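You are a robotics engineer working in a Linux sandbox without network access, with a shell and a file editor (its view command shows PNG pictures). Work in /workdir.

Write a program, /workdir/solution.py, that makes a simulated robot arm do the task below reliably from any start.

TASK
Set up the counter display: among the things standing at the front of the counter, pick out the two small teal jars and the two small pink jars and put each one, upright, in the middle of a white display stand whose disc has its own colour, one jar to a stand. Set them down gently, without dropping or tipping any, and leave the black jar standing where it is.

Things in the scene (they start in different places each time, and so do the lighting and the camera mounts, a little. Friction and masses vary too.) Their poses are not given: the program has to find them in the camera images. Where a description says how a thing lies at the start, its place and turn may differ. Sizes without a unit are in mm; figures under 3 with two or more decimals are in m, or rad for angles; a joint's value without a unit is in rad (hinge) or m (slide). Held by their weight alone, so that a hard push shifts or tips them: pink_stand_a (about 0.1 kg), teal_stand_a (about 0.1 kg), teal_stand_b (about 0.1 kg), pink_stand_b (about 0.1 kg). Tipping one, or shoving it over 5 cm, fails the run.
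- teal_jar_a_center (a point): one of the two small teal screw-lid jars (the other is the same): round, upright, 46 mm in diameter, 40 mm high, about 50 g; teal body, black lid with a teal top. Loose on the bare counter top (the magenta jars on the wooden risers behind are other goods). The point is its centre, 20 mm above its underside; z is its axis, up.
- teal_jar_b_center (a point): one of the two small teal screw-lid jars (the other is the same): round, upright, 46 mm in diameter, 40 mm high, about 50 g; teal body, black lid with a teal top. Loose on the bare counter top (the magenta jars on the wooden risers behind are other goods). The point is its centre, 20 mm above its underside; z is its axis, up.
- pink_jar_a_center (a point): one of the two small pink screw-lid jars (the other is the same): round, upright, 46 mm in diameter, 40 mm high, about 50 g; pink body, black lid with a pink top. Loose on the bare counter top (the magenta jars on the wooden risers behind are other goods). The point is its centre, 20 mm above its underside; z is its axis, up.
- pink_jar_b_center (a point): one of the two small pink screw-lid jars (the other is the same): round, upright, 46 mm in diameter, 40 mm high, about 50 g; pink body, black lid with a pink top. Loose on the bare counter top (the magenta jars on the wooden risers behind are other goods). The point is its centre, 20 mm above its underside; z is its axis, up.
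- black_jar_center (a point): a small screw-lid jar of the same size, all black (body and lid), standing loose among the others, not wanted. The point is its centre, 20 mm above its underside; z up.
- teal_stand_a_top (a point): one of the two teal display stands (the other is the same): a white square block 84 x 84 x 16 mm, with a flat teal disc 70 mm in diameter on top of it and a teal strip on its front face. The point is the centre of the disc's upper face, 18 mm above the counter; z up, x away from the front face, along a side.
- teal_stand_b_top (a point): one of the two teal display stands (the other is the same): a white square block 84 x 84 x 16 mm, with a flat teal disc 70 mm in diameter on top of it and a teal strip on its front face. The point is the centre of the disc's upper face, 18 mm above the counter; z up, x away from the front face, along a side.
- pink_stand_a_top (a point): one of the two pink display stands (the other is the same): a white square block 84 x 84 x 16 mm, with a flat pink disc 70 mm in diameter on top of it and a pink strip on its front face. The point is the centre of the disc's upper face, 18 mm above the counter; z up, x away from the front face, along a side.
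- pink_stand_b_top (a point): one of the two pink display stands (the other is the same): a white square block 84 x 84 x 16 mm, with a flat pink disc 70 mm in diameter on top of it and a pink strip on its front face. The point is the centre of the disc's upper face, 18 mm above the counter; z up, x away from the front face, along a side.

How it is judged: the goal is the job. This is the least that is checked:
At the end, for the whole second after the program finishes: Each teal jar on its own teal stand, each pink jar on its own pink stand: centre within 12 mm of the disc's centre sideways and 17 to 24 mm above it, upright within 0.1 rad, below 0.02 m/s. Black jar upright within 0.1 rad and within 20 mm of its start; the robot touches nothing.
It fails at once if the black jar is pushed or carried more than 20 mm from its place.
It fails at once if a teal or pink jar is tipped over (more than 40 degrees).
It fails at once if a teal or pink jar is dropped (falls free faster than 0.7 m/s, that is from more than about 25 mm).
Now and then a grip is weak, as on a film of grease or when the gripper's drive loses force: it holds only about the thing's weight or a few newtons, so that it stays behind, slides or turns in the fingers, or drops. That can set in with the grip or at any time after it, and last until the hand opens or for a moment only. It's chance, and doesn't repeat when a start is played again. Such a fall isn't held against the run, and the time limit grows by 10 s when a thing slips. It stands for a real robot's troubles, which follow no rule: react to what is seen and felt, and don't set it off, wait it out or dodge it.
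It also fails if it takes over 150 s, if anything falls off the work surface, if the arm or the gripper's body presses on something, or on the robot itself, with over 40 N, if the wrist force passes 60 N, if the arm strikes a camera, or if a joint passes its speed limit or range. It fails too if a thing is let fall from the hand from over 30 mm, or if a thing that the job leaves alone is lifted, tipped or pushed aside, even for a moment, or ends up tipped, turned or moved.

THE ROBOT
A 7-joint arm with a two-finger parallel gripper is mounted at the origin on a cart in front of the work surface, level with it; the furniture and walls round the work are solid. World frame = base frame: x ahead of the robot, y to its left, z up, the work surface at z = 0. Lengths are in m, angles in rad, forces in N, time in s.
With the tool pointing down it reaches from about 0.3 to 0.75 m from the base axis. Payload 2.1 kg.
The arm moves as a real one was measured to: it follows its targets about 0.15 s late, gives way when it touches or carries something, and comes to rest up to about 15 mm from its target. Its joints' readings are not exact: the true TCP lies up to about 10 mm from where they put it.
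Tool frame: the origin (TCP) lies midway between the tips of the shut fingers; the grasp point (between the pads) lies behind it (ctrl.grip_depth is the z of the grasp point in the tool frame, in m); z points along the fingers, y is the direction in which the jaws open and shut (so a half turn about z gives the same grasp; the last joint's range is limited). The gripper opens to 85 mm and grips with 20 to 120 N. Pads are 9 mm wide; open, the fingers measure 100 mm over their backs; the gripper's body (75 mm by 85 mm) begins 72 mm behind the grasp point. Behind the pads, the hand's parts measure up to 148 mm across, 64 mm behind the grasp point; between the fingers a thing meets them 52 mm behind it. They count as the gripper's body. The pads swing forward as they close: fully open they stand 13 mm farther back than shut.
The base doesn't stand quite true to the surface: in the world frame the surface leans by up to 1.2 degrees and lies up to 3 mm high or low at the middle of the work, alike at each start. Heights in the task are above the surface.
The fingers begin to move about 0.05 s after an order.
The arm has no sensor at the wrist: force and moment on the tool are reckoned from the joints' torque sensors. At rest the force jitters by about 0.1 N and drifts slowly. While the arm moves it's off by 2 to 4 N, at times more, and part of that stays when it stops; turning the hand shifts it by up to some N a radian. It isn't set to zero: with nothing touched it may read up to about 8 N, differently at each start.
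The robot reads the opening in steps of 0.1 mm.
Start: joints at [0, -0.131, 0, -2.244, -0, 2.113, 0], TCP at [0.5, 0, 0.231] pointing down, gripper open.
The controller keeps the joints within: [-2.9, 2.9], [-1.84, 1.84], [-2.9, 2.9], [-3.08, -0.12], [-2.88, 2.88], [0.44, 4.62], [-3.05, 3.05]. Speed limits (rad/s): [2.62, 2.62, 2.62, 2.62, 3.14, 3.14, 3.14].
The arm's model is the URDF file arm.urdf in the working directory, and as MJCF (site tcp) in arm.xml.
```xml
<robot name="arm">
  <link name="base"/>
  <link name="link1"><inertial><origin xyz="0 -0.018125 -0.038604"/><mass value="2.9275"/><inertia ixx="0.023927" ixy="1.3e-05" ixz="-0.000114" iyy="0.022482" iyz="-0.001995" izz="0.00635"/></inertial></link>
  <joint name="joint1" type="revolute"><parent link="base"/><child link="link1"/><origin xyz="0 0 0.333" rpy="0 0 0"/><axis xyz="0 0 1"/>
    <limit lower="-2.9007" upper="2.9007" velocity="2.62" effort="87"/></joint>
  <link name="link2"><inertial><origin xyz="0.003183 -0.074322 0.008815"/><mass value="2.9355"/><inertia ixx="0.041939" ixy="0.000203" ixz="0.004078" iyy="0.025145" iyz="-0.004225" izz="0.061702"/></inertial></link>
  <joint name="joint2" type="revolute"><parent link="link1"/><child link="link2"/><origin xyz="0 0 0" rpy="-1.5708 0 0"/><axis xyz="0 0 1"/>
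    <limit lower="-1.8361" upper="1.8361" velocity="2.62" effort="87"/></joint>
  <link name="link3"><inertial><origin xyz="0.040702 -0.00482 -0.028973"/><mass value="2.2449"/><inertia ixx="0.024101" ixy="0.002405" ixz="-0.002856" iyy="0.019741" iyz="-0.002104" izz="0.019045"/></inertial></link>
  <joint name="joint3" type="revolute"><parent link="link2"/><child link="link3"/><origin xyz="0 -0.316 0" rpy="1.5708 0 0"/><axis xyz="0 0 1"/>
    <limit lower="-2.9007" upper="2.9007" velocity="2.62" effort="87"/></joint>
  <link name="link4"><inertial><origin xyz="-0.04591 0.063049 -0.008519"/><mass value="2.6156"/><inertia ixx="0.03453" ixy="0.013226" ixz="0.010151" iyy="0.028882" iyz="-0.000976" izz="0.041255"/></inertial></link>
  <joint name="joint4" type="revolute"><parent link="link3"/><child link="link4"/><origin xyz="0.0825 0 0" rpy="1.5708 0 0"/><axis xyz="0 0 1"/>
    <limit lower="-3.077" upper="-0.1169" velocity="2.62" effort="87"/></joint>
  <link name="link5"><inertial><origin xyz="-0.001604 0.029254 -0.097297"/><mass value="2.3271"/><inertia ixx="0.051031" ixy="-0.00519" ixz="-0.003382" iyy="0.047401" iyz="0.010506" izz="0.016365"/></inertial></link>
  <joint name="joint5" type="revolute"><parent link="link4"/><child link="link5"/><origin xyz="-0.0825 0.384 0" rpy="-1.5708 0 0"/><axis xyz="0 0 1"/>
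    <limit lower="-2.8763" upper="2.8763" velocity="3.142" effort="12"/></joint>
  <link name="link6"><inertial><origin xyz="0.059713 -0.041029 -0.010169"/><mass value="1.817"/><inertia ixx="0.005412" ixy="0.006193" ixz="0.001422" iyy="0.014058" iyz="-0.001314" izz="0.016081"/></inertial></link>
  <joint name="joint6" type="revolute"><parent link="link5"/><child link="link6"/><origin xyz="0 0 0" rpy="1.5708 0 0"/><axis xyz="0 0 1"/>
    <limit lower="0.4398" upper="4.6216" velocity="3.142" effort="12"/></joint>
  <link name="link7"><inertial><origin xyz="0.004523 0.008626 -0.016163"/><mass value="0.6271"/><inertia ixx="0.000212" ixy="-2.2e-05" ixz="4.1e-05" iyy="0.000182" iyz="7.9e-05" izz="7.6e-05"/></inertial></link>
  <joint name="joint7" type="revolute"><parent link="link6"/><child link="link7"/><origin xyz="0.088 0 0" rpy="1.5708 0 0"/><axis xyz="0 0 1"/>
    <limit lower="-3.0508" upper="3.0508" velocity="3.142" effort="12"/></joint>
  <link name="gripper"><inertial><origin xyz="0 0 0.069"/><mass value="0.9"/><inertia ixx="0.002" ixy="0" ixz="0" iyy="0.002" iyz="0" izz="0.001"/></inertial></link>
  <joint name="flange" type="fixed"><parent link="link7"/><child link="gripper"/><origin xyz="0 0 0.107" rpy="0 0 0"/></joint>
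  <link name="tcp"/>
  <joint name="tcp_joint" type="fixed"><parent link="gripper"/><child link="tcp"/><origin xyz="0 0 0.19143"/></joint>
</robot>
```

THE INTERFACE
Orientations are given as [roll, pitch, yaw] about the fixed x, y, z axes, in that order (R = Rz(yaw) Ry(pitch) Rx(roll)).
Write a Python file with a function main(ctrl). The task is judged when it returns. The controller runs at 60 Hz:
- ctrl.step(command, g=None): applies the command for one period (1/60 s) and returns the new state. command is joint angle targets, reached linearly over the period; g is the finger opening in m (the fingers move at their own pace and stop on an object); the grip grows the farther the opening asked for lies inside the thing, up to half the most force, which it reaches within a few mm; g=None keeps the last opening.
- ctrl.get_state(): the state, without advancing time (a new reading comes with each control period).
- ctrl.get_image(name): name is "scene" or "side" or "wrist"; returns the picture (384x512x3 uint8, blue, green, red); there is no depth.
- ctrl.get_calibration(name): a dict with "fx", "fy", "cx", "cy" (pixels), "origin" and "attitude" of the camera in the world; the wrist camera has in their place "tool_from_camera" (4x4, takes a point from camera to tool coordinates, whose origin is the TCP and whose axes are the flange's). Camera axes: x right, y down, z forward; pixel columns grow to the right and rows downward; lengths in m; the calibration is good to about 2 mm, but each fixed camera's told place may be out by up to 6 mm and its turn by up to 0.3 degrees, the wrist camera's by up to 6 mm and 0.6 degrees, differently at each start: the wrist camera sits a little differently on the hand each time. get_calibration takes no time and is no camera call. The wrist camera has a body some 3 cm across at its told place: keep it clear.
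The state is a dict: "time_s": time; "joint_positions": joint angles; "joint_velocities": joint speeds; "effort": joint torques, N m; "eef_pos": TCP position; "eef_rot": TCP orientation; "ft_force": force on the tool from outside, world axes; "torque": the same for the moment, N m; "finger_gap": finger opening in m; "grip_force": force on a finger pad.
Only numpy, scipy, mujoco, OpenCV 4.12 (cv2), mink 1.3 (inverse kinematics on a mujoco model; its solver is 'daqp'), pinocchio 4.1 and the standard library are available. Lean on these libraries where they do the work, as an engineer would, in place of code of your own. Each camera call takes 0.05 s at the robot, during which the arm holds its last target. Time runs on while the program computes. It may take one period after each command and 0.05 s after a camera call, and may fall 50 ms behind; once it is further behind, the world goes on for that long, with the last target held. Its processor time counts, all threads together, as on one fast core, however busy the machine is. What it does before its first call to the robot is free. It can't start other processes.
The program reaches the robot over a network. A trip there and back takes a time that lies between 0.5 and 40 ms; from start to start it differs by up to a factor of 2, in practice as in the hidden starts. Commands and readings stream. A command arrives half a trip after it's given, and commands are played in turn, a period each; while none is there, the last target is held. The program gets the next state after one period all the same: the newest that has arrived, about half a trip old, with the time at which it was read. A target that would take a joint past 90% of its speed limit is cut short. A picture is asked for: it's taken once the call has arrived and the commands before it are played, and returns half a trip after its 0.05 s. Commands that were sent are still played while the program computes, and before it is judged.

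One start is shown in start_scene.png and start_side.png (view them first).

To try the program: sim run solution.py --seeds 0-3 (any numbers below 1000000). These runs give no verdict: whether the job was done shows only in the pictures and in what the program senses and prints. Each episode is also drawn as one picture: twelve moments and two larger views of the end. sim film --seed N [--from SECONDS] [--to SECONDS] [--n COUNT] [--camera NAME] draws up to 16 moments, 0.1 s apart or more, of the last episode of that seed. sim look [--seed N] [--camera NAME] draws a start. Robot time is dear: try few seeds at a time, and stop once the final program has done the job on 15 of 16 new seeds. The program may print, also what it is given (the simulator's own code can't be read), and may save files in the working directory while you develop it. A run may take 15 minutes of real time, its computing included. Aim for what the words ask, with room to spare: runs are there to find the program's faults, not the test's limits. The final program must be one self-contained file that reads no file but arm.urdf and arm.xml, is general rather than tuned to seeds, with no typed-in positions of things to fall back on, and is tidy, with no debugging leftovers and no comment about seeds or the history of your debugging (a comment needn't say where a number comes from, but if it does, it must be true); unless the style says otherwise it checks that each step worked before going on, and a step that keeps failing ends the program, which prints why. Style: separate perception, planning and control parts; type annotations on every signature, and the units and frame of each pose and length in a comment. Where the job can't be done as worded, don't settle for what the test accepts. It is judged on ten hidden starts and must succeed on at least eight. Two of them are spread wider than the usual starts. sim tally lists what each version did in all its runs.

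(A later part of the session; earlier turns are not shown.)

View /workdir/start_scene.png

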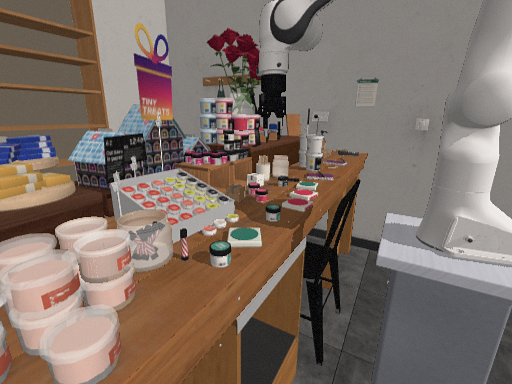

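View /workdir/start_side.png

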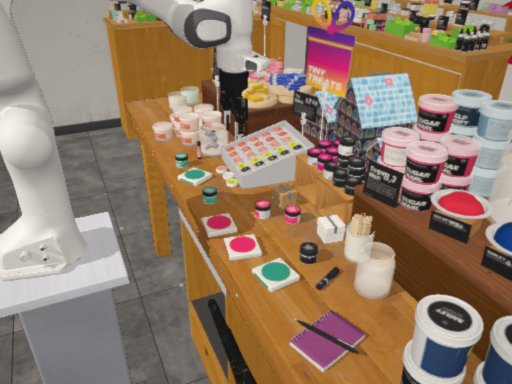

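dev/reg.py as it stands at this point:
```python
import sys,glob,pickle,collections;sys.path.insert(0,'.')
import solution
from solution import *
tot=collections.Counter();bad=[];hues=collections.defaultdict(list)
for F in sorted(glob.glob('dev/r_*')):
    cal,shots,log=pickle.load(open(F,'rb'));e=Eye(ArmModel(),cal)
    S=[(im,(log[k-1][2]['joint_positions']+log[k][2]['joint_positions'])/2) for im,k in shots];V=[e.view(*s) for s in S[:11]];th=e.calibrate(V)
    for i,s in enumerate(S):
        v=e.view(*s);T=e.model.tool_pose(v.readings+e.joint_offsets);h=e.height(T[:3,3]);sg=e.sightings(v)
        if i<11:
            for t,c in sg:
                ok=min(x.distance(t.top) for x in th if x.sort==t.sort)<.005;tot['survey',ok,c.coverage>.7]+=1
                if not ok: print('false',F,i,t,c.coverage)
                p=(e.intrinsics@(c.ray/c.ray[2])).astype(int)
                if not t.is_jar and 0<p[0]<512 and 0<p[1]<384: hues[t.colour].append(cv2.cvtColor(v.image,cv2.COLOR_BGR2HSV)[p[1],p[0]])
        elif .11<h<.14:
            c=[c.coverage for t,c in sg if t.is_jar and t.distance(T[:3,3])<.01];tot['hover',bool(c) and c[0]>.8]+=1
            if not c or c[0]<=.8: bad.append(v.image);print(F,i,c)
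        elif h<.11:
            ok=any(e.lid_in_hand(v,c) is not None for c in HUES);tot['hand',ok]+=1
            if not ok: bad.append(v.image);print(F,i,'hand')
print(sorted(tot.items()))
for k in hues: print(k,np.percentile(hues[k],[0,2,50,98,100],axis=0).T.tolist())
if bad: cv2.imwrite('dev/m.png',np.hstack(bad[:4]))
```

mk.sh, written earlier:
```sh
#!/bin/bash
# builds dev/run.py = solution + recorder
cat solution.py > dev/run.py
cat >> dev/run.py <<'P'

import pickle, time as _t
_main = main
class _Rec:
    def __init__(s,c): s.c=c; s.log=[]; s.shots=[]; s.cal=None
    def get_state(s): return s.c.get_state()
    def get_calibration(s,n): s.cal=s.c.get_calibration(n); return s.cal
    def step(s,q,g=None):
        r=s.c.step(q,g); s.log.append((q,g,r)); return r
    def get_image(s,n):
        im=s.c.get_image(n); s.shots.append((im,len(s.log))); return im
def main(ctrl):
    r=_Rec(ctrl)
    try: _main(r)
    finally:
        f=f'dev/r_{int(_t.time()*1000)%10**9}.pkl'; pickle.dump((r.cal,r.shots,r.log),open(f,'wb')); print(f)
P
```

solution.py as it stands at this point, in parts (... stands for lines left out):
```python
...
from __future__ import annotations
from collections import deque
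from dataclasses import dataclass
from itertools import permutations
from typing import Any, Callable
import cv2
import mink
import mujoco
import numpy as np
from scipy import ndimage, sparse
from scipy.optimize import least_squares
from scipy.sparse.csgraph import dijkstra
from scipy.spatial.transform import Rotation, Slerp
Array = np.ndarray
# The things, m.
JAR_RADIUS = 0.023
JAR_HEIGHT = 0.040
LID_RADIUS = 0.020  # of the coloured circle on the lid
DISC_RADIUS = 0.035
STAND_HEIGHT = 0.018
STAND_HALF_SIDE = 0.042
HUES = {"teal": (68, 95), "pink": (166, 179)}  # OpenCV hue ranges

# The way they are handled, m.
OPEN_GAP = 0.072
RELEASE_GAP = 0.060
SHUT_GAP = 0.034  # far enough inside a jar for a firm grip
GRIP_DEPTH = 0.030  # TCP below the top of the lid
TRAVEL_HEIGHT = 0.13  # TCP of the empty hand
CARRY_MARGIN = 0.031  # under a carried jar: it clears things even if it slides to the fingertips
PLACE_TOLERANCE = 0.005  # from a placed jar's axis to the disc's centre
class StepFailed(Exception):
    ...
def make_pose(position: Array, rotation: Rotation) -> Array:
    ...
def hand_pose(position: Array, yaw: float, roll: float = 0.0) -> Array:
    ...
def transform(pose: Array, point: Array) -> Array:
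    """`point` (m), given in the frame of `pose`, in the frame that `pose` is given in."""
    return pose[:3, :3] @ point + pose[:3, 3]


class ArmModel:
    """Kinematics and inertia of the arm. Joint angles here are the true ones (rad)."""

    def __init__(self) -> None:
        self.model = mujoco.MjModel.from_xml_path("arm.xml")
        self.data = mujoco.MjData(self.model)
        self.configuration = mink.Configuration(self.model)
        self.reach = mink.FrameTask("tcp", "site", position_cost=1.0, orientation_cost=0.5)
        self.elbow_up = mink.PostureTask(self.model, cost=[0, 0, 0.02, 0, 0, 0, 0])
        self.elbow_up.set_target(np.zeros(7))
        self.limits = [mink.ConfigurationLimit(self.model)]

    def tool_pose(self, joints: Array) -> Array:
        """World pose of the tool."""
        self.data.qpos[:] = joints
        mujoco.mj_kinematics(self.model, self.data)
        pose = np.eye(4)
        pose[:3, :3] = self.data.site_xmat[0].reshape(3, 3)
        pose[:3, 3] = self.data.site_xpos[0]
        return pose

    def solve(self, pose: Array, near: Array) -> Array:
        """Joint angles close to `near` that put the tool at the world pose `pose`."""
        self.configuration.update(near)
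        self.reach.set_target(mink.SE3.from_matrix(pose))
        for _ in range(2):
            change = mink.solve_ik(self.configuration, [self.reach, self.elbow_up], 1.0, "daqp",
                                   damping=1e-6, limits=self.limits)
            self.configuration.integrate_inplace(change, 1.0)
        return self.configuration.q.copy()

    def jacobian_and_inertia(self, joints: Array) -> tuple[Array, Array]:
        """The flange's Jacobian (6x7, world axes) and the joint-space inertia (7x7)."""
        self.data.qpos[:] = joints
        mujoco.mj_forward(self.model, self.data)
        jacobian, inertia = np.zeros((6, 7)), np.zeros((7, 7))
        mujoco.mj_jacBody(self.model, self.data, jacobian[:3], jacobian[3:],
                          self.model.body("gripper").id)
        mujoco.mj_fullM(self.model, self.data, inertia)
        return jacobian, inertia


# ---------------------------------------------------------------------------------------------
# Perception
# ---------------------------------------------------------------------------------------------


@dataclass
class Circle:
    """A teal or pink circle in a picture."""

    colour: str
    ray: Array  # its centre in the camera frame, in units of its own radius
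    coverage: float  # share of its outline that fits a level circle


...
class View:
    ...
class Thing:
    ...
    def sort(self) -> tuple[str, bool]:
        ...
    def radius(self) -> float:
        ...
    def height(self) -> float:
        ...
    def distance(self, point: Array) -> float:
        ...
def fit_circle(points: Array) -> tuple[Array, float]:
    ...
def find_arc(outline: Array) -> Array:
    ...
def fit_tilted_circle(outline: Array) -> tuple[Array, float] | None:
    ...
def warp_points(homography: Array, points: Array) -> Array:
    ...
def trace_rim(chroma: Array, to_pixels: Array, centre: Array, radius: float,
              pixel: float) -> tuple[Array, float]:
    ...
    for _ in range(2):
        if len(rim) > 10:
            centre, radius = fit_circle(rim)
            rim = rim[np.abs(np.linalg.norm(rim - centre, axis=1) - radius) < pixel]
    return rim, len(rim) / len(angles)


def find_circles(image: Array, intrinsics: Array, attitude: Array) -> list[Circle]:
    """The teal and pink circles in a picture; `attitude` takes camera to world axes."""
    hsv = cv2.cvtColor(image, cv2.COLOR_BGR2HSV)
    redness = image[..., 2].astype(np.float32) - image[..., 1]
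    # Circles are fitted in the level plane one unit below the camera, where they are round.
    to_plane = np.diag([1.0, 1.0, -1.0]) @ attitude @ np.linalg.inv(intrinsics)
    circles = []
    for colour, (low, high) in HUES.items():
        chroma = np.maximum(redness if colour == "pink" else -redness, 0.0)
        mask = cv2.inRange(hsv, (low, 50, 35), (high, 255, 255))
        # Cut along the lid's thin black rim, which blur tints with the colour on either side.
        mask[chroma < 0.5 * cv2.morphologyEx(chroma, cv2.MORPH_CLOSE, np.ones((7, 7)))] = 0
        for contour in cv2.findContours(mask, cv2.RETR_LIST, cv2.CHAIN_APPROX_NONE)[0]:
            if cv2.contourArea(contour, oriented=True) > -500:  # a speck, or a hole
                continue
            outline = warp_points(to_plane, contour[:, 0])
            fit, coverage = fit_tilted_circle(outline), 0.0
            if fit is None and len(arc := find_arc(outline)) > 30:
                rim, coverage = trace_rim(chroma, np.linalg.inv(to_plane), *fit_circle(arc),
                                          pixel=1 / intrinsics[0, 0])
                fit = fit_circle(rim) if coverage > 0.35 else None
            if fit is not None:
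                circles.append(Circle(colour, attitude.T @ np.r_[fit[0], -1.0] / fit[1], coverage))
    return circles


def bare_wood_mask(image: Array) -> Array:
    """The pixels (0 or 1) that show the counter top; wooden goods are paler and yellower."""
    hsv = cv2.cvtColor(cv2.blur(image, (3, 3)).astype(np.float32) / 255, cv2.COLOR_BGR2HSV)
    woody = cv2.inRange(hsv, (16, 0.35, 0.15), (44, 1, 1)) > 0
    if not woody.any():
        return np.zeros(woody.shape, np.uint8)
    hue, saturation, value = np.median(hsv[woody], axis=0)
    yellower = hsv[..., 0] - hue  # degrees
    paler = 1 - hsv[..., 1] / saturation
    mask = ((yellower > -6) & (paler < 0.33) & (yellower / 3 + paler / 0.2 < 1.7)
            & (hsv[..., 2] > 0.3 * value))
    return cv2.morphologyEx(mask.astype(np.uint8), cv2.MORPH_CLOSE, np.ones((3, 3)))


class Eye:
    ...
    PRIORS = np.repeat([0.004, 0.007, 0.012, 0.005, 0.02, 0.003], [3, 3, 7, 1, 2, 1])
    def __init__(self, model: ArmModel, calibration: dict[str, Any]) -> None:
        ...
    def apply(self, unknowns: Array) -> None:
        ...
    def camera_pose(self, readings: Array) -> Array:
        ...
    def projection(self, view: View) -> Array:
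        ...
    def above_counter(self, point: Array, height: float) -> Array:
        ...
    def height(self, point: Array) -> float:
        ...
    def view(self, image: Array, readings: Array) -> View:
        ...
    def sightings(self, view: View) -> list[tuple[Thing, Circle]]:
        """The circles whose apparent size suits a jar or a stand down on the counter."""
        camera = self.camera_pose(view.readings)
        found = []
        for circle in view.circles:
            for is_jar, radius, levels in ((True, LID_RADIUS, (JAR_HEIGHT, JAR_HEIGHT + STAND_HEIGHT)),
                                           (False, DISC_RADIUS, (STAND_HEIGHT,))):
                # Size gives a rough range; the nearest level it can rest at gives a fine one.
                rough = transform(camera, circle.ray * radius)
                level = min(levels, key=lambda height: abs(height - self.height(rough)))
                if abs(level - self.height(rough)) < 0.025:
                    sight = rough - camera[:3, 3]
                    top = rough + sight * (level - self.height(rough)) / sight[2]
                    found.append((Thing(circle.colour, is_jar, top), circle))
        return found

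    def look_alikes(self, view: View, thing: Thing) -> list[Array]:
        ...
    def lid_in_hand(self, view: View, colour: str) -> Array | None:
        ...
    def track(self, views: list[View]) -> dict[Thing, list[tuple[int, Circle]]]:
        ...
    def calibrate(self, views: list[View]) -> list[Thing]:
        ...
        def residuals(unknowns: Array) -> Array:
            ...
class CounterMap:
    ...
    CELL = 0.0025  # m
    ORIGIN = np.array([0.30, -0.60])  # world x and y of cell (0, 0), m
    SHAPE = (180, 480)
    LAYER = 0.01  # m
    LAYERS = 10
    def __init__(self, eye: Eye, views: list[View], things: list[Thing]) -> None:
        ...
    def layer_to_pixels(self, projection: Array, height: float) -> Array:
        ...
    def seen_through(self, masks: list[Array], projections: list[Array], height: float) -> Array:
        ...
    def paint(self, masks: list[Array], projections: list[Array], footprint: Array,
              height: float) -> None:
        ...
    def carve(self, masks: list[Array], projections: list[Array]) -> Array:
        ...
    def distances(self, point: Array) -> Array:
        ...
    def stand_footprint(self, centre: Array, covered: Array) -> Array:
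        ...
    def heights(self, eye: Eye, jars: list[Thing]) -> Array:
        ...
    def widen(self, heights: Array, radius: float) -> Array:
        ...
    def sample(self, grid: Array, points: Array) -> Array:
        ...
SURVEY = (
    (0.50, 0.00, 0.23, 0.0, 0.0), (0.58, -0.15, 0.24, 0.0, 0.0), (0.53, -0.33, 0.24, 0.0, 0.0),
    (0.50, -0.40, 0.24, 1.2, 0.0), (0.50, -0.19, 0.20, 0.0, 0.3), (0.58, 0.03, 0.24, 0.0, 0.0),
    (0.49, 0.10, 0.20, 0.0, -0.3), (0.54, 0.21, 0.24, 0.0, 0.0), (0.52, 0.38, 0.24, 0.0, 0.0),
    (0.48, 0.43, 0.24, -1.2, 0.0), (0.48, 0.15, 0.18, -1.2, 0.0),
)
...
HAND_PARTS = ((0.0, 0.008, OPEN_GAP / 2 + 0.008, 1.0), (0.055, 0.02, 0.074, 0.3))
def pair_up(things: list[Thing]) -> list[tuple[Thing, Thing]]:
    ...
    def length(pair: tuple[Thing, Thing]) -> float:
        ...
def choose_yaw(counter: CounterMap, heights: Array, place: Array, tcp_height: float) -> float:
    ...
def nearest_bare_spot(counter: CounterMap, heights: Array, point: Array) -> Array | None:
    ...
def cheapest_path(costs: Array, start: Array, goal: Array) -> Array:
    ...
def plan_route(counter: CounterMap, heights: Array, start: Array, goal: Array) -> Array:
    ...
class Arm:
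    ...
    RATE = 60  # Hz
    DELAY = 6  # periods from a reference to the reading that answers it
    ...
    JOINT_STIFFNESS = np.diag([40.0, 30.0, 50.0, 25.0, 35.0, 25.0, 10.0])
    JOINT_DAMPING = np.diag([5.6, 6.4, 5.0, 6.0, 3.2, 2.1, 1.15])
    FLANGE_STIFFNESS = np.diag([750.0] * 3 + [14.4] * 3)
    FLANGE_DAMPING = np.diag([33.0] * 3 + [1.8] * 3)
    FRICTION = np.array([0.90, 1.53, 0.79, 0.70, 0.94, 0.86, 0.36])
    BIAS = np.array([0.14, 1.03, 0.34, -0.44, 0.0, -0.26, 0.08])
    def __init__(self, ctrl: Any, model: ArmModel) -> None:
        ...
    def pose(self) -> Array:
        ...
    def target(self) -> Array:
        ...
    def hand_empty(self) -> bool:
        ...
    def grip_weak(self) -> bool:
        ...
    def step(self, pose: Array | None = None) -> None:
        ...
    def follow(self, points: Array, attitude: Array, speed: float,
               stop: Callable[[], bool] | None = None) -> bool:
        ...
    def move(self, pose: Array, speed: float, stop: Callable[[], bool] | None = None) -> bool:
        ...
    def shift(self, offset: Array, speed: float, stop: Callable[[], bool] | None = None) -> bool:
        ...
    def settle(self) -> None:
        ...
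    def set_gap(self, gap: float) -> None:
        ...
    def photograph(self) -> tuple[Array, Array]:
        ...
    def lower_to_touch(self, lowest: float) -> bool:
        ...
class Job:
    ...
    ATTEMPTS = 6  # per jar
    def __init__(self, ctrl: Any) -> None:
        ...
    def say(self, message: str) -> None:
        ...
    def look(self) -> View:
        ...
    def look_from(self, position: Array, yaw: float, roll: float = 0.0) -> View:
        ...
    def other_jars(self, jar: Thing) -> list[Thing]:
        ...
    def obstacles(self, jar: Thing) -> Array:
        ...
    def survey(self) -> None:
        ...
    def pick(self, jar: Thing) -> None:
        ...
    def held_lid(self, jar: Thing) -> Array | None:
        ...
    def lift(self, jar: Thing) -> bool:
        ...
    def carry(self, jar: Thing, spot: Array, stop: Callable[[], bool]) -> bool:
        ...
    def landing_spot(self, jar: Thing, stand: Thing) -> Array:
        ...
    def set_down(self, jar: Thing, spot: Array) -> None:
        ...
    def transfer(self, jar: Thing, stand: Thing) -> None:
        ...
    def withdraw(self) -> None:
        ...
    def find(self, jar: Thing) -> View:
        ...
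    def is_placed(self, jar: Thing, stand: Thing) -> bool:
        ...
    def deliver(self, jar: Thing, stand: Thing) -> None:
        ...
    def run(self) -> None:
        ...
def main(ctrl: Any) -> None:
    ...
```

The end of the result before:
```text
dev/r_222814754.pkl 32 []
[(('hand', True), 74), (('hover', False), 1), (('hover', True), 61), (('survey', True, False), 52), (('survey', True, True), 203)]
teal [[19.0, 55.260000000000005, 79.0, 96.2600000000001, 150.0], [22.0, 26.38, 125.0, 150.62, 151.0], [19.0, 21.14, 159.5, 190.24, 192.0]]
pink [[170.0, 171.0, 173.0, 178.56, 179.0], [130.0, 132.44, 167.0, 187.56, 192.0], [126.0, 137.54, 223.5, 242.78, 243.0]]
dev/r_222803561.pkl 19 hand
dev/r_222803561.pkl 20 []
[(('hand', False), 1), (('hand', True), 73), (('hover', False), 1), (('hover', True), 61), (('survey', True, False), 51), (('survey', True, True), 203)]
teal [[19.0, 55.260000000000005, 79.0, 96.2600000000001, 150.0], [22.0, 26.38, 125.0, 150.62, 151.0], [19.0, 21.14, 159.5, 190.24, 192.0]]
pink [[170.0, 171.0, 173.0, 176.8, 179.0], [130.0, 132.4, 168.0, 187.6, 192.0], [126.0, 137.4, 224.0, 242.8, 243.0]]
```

```bash
cd /workdir; python3 - <<'E'
import sys,glob,pickle;sys.path.insert(0,'.')
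from solution import *
for F in sorted(glob.glob('dev/r_*')):
    cal,shots,log=pickle.load(open(F,'rb'));H=np.zeros(180)
    for im,k in shots[:11]:
        h=cv2.cvtColor(im,cv2.COLOR_BGR2HSV);m=cv2.erode(((h[...,1]>120)&(h[...,2]>90)&((h[...,0]>160)|(h[...,0]<8))).astype(np.uint8),np.ones((3,3)))>0;H+=np.bincount(h[...,0][m],minlength=180)
    print(F,np.r_[H[168:],H[:6]].astype(int))
cal,shots,log=pickle.load(open('dev/r_222803561.pkl','rb'));o=[]
for i in (19,20):
    im=shots[i][0];hsv=cv2.cvtColor(im,cv2.COLOR_BGR2HSV);ch=np.maximum(im[...,2].astype(np.float32)-im[...,1],0);m=cv2.inRange(hsv,(166,50,35),(179,255,255));m2=m.copy();m2[ch<.5*cv2.morphologyEx(ch,cv2.MORPH_CLOSE,np.ones((7,7)))]=0
    o.append(np.hstack([a[120:360,170:410] for a in (im,cv2.cvtColor(m,8),cv2.cvtColor(m2,8))]))
cv2.imwrite('dev/m.png',cv2.resize(np.vstack(o),None,fx=2,fy=2,interpolation=0))
E
```

View /workdir/dev/m.png

```text
dev/r_222443987.pkl [   20     0     0     0     0   821 15454 11362  9369  5366  2002   953
   170    16    13  1743  3462  1403]
dev/r_222449310.pkl [    0     0     0     0 19306 35524  8893   183    20     1     1     1
     0     0     0  3964  2353   661]
dev/r_222803561.pkl [    0     0  1388  2678 10823 13462  3060  5844  2039   215    81   147
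   147    52  2020  2004   398   192]
dev/r_222805133.pkl [    0     0     0     0     0 19941 21675  5834   461   108    12     3
     2     0     0   891  2089   895]
dev/r_222806600.pkl [    0    32   716 21164  8418 10983 15000   301    10     0     1     4
     0     0   802  2438   138   570]
dev/r_222814754.pkl [    7     0   142  4231 20100  9179  4399  9415   300    94    14     7
     6    50  2425   713    12    58]
```

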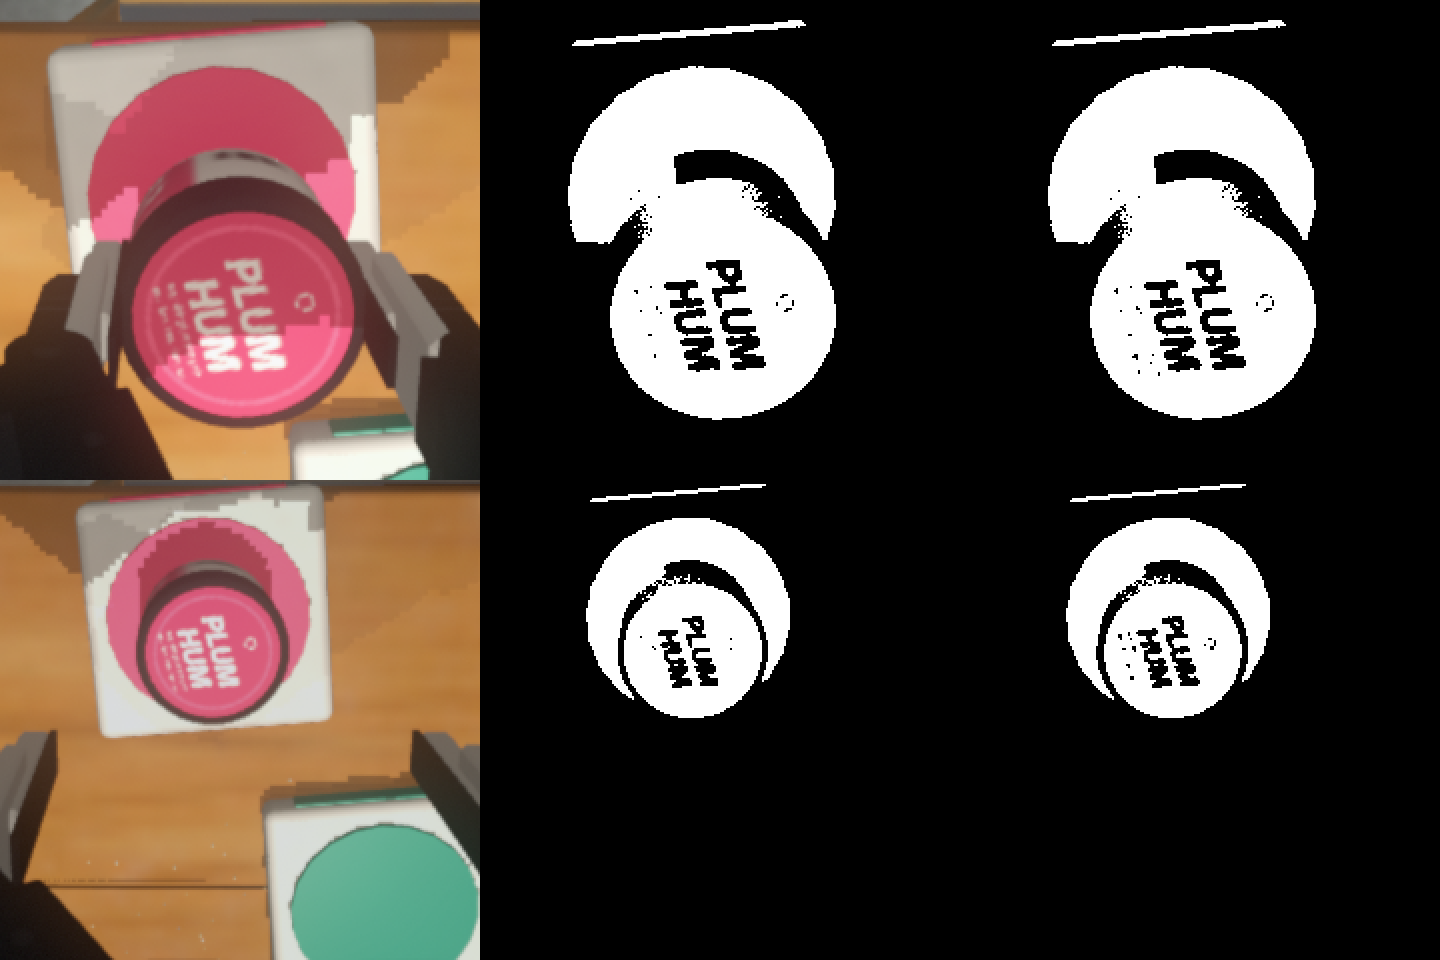

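```bash
cd /workdir; python3 - <<'E'
s=open('solution.py').read()
i=s.index("def find_circles(");j=s.index("def bare_wood_mask")
s=s[:i]+'''def blob_outlines(chroma: Array) -> list[Array]:
    """Outlines (Nx2, pixels) of the strongly coloured patches.

    Glare tints a lid's black rim and shadows dull its top, so the patches are cut out
    at two shares of the strongest colour nearby.
    """
    strongest = cv2.dilate(chroma, np.ones((31, 31)))
    outlines = []
    for share in (0.3, 0.5):
        mask = (chroma > np.maximum(share * strongest, 10.0)).astype(np.uint8)
        for contour in cv2.findContours(mask, cv2.RETR_LIST, cv2.CHAIN_APPROX_NONE)[0]:
            if cv2.contourArea(contour, oriented=True) < -500:  # not a speck, nor a hole
                outlines.append(contour[:, 0])
    return outlines


def find_circles(image: Array, intrinsics: Array, attitude: Array) -> list[Circle]:
    """The teal and pink circles in a picture; `attitude` takes camera to world axes."""
    hue = 2.0 * cv2.cvtColor(image, cv2.COLOR_BGR2HSV)[..., 0]
    redness = image[..., 2].astype(np.float32) - image[..., 1]
    # Circles are fitted in the level plane one unit below the camera, where they are round.
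    to_plane = np.diag([1.0, 1.0, -1.0]) @ attitude @ np.linalg.inv(intrinsics)
    found = []
    for colour, (low, high) in HUES.items():
        chroma = np.maximum(redness if colour == "pink" else -redness, 0.0)
        for pixels in blob_outlines(chroma * ((hue - low) % 360 <= high - low)):
            outline = warp_points(to_plane, pixels)
            fit, coverage = fit_tilted_circle(outline), 0.0
            if fit is None and len(arc := find_arc(outline)) > 30:
                rim, coverage = trace_rim(chroma, np.linalg.inv(to_plane), *fit_circle(arc),
                                          pixel=1 / intrinsics[0, 0])
                fit = fit_circle(rim) if coverage > 0.35 else None
            if fit is not None:
                found.append(Circle(colour, attitude.T @ np.r_[fit[0], -1.0] / fit[1], coverage))
    circles: list[Circle] = []
    for circle in sorted(found, key=lambda circle: -circle.coverage):
        if all(np.linalg.norm(circle.ray - kept.ray) > 1.0 for kept in circles):  # not a repeat
            circles.append(circle)
    return circles


'''+s[j:]
s=s.replace('HUES = {"teal": (68, 95), "pink": (166, 179)}  # OpenCV hue ranges','HUES = {"teal": (130, 190), "pink": (332, 362)}  # hue ranges, degrees')
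open('solution.py','w').write(s)
E
python3 dev/reg.py;  python3 dev/off.py dev/r_* | grep '^t'; cp dev/m.png dev/m2.png; sed 's/^tot=/HUES["pink"]=(320,374);tot=/' dev/reg.py > dev/reg2.py; python3 dev/reg2.py
```

View /workdir/dev/m2.png

```text
false dev/r_222814754.pkl 7 Thing(colour='pink', is_jar=True, top=array([0.66344637, 0.24123627, 0.03698679])) 0.0
[(('hand', True), 74), (('hover', True), 62), (('survey', False, False), 1), (('survey', True, False), 51), (('survey', True, True), 204)]
pink [[170.0, 171.0, 173.0, 176.8, 179.0], [130.0, 132.4, 168.0, 187.6, 192.0], [126.0, 137.4, 224.0, 242.8, 243.0]]
teal [[19.0, 55.260000000000005, 79.0, 96.2600000000001, 130.0], [22.0, 31.18, 125.0, 150.62, 151.0], [19.0, 21.14, 159.5, 190.24, 192.0]]
t [324.1 428.6 189.9 100.4] 0.3825
t [306.7 327.2 175.7 103.7] 0.3825
t [299.8 251.8 175.3  99.6] 0.3825
t [334.9 331.3 171.8 100.1] 0.3825
t [304.4 332.6 166.2  98.6] 0.3825
t [323.1 246.7 180.4 102.2] 0.3825
false dev/r_222443987.pkl 5 Thing(colour='pink', is_jar=True, top=array([0.66264956, 0.25141764, 0.03965745])) 0.3611111111111111
false dev/r_222443987.pkl 7 Thing(colour='pink', is_jar=True, top=array([0.66849507, 0.29266827, 0.03995251])) 1.0
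false dev/r_222443987.pkl 7 Thing(colour='pink', is_jar=True, top=array([0.66800337, 0.34489506, 0.04027126])) 0.5416666666666666
false dev/r_222443987.pkl 8 Thing(colour='pink', is_jar=True, top=array([0.67022448, 0.33310521, 0.04020176])) 0.0
false dev/r_222443987.pkl 9 Thing(colour='pink', is_jar=True, top=array([0.60980213, 0.28645945, 0.03955645])) 0.5833333333333334
false dev/r_222449310.pkl 5 Thing(colour='pink', is_jar=True, top=array([0.66427037, 0.24999262, 0.03849389])) 0.5555555555555556
false dev/r_222449310.pkl 7 Thing(colour='pink', is_jar=True, top=array([0.71868272, 0.23813419, 0.03861498])) 0.7361111111111112
false dev/r_222449310.pkl 7 Thing(colour='pink', is_jar=True, top=array([0.66765991, 0.34533424, 0.03923681])) 0.6805555555555556
false dev/r_222449310.pkl 7 Thing(colour='pink', is_jar=True, top=array([0.71578297, 0.33485772, 0.05720719])) 0.4583333333333333
false dev/r_222449310.pkl 8 Thing(colour='pink', is_jar=True, top=array([0.66777767, 0.28415858, 0.03868034])) 0.4166666666666667
false dev/r_222449310.pkl 8 Thing(colour='pink', is_jar=True, top=array([0.66935743, 0.33472773, 0.03905269])) 0.0
false dev/r_222449310.pkl 8 Thing(colour='pink', is_jar=True, top=array([0.66958624, 0.33463049, 0.0390976 ])) 0.0
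false dev/r_222449310.pkl 9 Thing(colour='pink', is_jar=True, top=array([0.65956665, 0.33853151, 0.05704127])) 0.625
false dev/r_222803561.pkl 5 Thing(colour='pink', is_jar=True, top=array([0.66026372, 0.25479814, 0.0384248 ])) 0.5555555555555556
false dev/r_222803561.pkl 7 Thing(colour='pink', is_jar=True, top=array([0.66801001, 0.29641797, 0.03873764])) 0.7361111111111112
false dev/r_222803561.pkl 7 Thing(colour='pink', is_jar=True, top=array([0.71638697, 0.33483474, 0.05718529])) 0.4861111111111111
false dev/r_222803561.pkl 7 Thing(colour='pink', is_jar=True, top=array([0.72843839, 0.34249303, 0.03928736])) 0.4861111111111111
false dev/r_222803561.pkl 7 Thing(colour='pink', is_jar=True, top=array([0.70698502, 0.23465066, 0.05640797])) 0.4305555555555556
false dev/r_222803561.pkl 9 Thing(colour='pink', is_jar=True, top=array([0.61035854, 0.28824068, 0.03836233])) 0.5555555555555556
false dev/r_222806600.pkl 5 Thing(colour='pink', is_jar=True, top=array([0.659833  , 0.25452342, 0.03876109])) 0.6111111111111112
false dev/r_222806600.pkl 7 Thing(colour='pink', is_jar=True, top=array([0.66313468, 0.2419594 , 0.03862098])) 0.0
false dev/r_222806600.pkl 8 Thing(colour='pink', is_jar=True, top=array([0.60855082, 0.24370111, 0.03843253])) 0.625
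false dev/r_222806600.pkl 8 Thing(colour='pink', is_jar=True, top=array([0.66955629, 0.33445115, 0.0392959 ])) 0.0
false dev/r_222806600.pkl 9 Thing(colour='pink', is_jar=True, top=array([0.60936796, 0.28736398, 0.03874258])) 0.4444444444444444
false dev/r_222814754.pkl 5 Thing(colour='pink', is_jar=True, top=array([0.65948284, 0.25464245, 0.03702884])) 0.5694444444444444
false dev/r_222814754.pkl 5 Thing(colour='pink', is_jar=True, top=array([0.66124197, 0.25156807, 0.03712114])) 0.0
false dev/r_222814754.pkl 7 Thing(colour='pink', is_jar=True, top=array([0.61901412, 0.34033145, 0.03757606])) 0.4583333333333333
false dev/r_222814754.pkl 7 Thing(colour='pink', is_jar=True, top=array([0.66339768, 0.24112196, 0.03695728])) 0.0
false dev/r_222814754.pkl 8 Thing(colour='pink', is_jar=True, top=array([0.66963424, 0.33379301, 0.03755433])) 0.0
[(('hand', True), 74), (('hover', True), 62), (('survey', False, False), 26), (('survey', False, True), 3), (('survey', True, False), 52), (('survey', True, True), 204)]
pink [[170.0, 171.0, 173.0, 176.8, 179.0], [130.0, 132.4, 168.0, 187.6, 192.0], [126.0, 137.4, 224.0, 242.8, 243.0]]
teal [[19.0, 55.260000000000005, 79.0, 96.2600000000001, 130.0], [22.0, 31.18, 125.0, 150.62, 151.0], [19.0, 21.14, 159.5, 190.24, 192.0]]
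```

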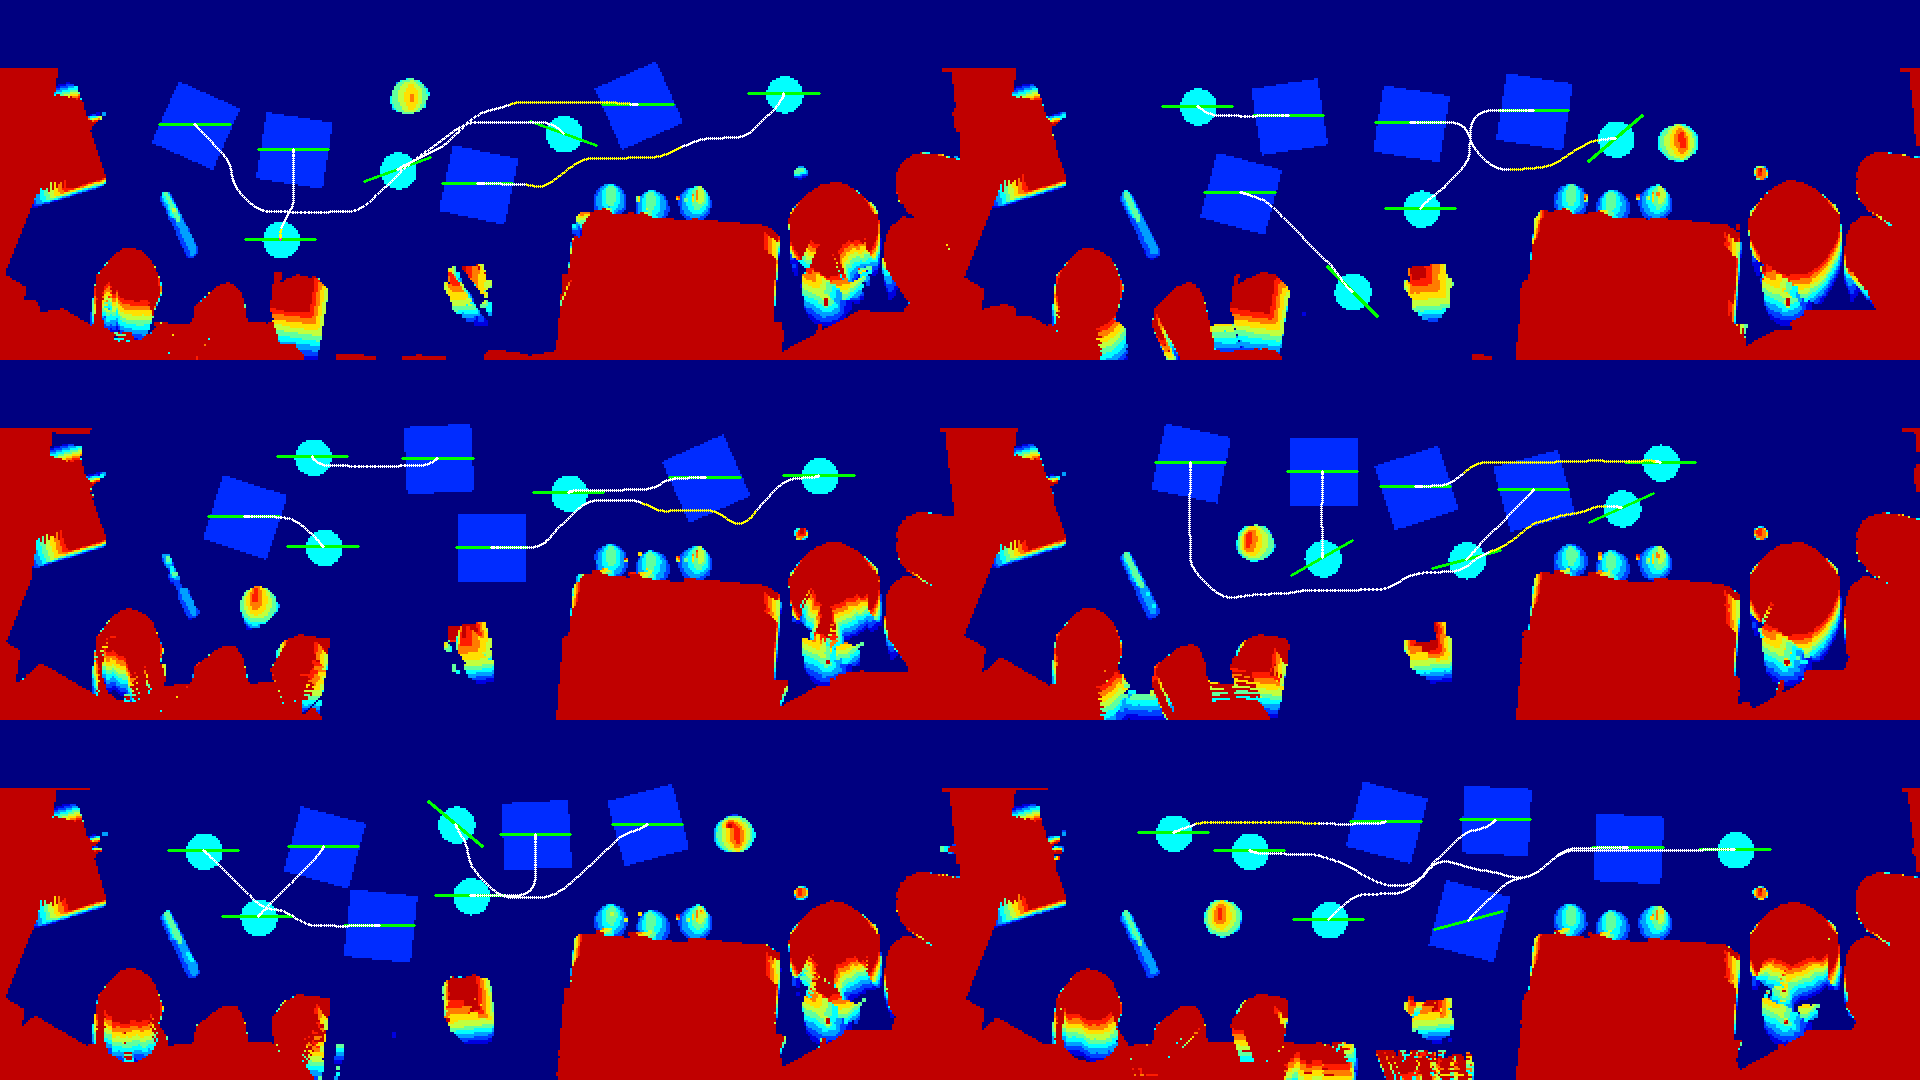

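```bash
cd /workdir; python3 - <<'E'
s=open('solution.py').read()
def rep(a,b):
    global s
    assert a in s,a
    s=s.replace(a,b)
rep("fits a level circle\n","fits a level circle\n    black_rim: bool  # true of lids, but not of discs or of the other round goods\n")
rep('''    hue = 2.0 * cv2.cvtColor(image, cv2.COLOR_BGR2HSV)[..., 0]
''','''    hsv = cv2.cvtColor(image, cv2.COLOR_BGR2HSV)
    hue, brightness = 2.0 * hsv[..., 0], hsv[..., 2]
''')
rep('''    found = []
    for colour, (low''','''    to_pixels = np.linalg.inv(to_plane)
    found = []
    for colour, (low''')
rep('''trace_rim(chroma, np.linalg.inv(to_plane), *fit_circle(arc),
                                          pixel=1 / intrinsics[0, 0])''','''trace_rim(chroma, to_pixels, *fit_circle(arc), 1 / intrinsics[0, 0])''')
rep('''            if fit is not None:
                found.append(Circle(colour, attitude.T @ np.r_[fit[0], -1.0] / fit[1], coverage))
''','''            if fit is None:
                continue
            centre, radius = fit
            rings = warp_points(to_pixels, centre + np.multiply.outer([0.92, 1.08], outline - centre))
            inside, outside = np.median(ndimage.map_coordinates(
                brightness, [rings[..., 1], rings[..., 0]], order=1, mode="nearest"), axis=1)
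            ray = attitude.T @ np.r_[centre, -1.0] / radius
            found.append(Circle(colour, ray, coverage, black_rim=outside < 0.7 * inside))
''')
i=s.index("            for is_jar, radius, levels in");j=s.index("        return found\n",i)
s=s[:i]+'''            thing = Thing(circle.colour, is_jar=circle.black_rim, top=np.zeros(3))
            # Size gives a rough range; the nearest level that it can rest at gives a fine one.
            sight = camera[:3, :3] @ circle.ray * thing.radius
            rough = camera[:3, 3] + sight
            supports = (0.0, STAND_HEIGHT) if thing.is_jar else (0.0,)
            rise = min((support + thing.height - self.height(rough) for support in supports), key=abs)
            if abs(rise) < 0.025:
                thing.top = rough + sight * rise / sight[2]
                found.append((thing, circle))
'''+s[j:]
open('solution.py','w').write(s)
E
python3 dev/reg.py; python3 dev/reg2.py
cat > dev/inject.py <<'E'

# fault injection
_J=Job
CARRY_MARGIN=0.022
class Job(_J):
    n=0
    def transfer(self,jar,stand):
        self.n+=1;self.k=0;super().transfer(jar,stand)
    def carry(self,jar,spot,stop):
        self.k+=1;p0=self.arm.pose[:2,3].copy();far=lambda d:np.linalg.norm(self.arm.pose[:2,3]-p0)>d
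        if self.n==1 and self.k==1:
            print('INJ weak');return super().carry(jar,spot,lambda:far(.015))
        if self.n==3 and self.k==1:
            print('INJ drop');c=[0]
            def st():
                if far(.012) and c[0]<14:
                    c[0]+=1;self.arm.gap=.052 if c[0]<14 else SHUT_GAP;return False
                return stop()
            return super().carry(jar,spot,st)
        return super().carry(jar,spot,stop)
    def set_down(self,jar,spot):
        if self.n==5: print('INJ off-centre');spot=spot+[0,.011,0]
        if self.n==7:
            print('INJ edge');C=self.counter;d=C.distances(spot);d[C.stands]=9;p=C.points.reshape(-1,2)[d.argmin()]-spot[:2]
            self.arm.shift(np.r_[p*1.1,0],.05);spot=spot+np.r_[p*1.1,0]
        super().set_down(jar,spot)
E
dev/mk.sh; cat dev/run.py dev/inject.py > dev/run_inj.py; sim run dev/run_inj.py --seeds 9
```

```text
[(('hand', True), 74), (('hover', True), 62), (('survey', True, False), 43), (('survey', True, True), 204)]
pink [[170.0, 171.0, 173.0, 176.8, 179.0], [130.0, 132.4, 168.0, 187.6, 192.0], [126.0, 137.4, 224.0, 242.8, 243.0]]
teal [[19.0, 55.260000000000005, 79.0, 96.2600000000001, 130.0], [22.0, 31.18, 125.0, 150.62, 151.0], [19.0, 21.14, 159.5, 190.24, 192.0]]
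false dev/r_222803561.pkl 7 Thing(colour='pink', is_jar=np.True_, top=array([0.71638697, 0.33483474, 0.05718529])) 0.4861111111111111
false dev/r_222803561.pkl 7 Thing(colour='pink', is_jar=np.True_, top=array([0.72843839, 0.34249303, 0.03928736])) 0.4861111111111111
[(('hand', True), 74), (('hover', True), 62), (('survey', False, False), 2), (('survey', True, False), 46), (('survey', True, True), 204)]
pink [[170.0, 171.0, 173.0, 176.8, 179.0], [130.0, 132.4, 168.0, 187.6, 192.0], [126.0, 137.4, 224.0, 242.8, 243.0]]
teal [[19.0, 55.260000000000005, 79.0, 96.2600000000001, 130.0], [22.0, 31.18, 125.0, 150.62, 151.0], [19.0, 21.14, 159.5, 190.24, 192.0]]
seed 9: ran (90.76 s, 1.02 s of it while the program computed)
  peaks (forces smoothed over 0.04 s; joint_speed as a share of its limit): {'wrist_N': 9.65, 'joint_speed': 0.74}
  printed:
    DBG held [  0.1   0.2 -29.9] 9
      20.7 s  teal jar: weak grip while lifting, putting it back
    DBG held [  0.1   0.2 -29.9] 9
      22.4 s  teal jar: no touch felt, letting go at the lowest point
    DBG disc [ 0.  -0.1 -0. ]
      24.4 s  teal jar is 106.1 mm from the middle of its stand
    DBG held [  0.7   0.2 -29.2] 64
    DBG held [  0.7   0.2 -29.3] 64
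    DBG disc [-0.   0.1  0. ]
      33.4 s  teal jar is 0.7 mm from the middle of its stand
    DBG held [  0.4   0.2 -29.7] 63
    INJ drop
      38.7 s  pink jar: weak grip while carrying, setting it down
    DBG held [ 0.6  0.3 -3.3] 62
    DBG disc [ 0. -0.  0.]
      43.4 s  pink jar is 95.4 mm from the middle of its stand
    DBG held [  0.5   0.3 -29.2] 64
    DBG held [  0.5   0.2 -29.3] 64
    DBG disc [ 0.1 -0.  -0. ]
      52.1 s  pink jar is 0.7 mm from the middle of its stand
    DBG held [  0.6   0.3 -30. ] 9
      56.4 s  pink jar: weak grip while lifting, putting it back
    INJ off-centre
    DBG held [  0.6   0.3 -30. ] 9
      58.1 s  pink jar: no touch felt, letting go at the lowest point
    DBG disc [-0.1 -0.5  0. ]
      60.1 s  pink jar is 161.2 mm from the middle of its stand
    DBG held [  0.5   0.3 -29.3] 64
    DBG held [  0.6   0.3 -29.2] 64
    DBG disc [ 0.2  0.4 -0. ]
      69.5 s  pink jar is 1.1 mm from the middle of its stand
    DBG held [  1.    0.3 -29.5] 64
    INJ edge
    DBG held [  1.    0.3 -29.6] 64
      89.3 s  giving up: a teal jar is lost or lies on its side
    dev/r_223086253.pkl
seed 9 drawn, picture: /workdir/pics/film_13_9.png
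1 run
```

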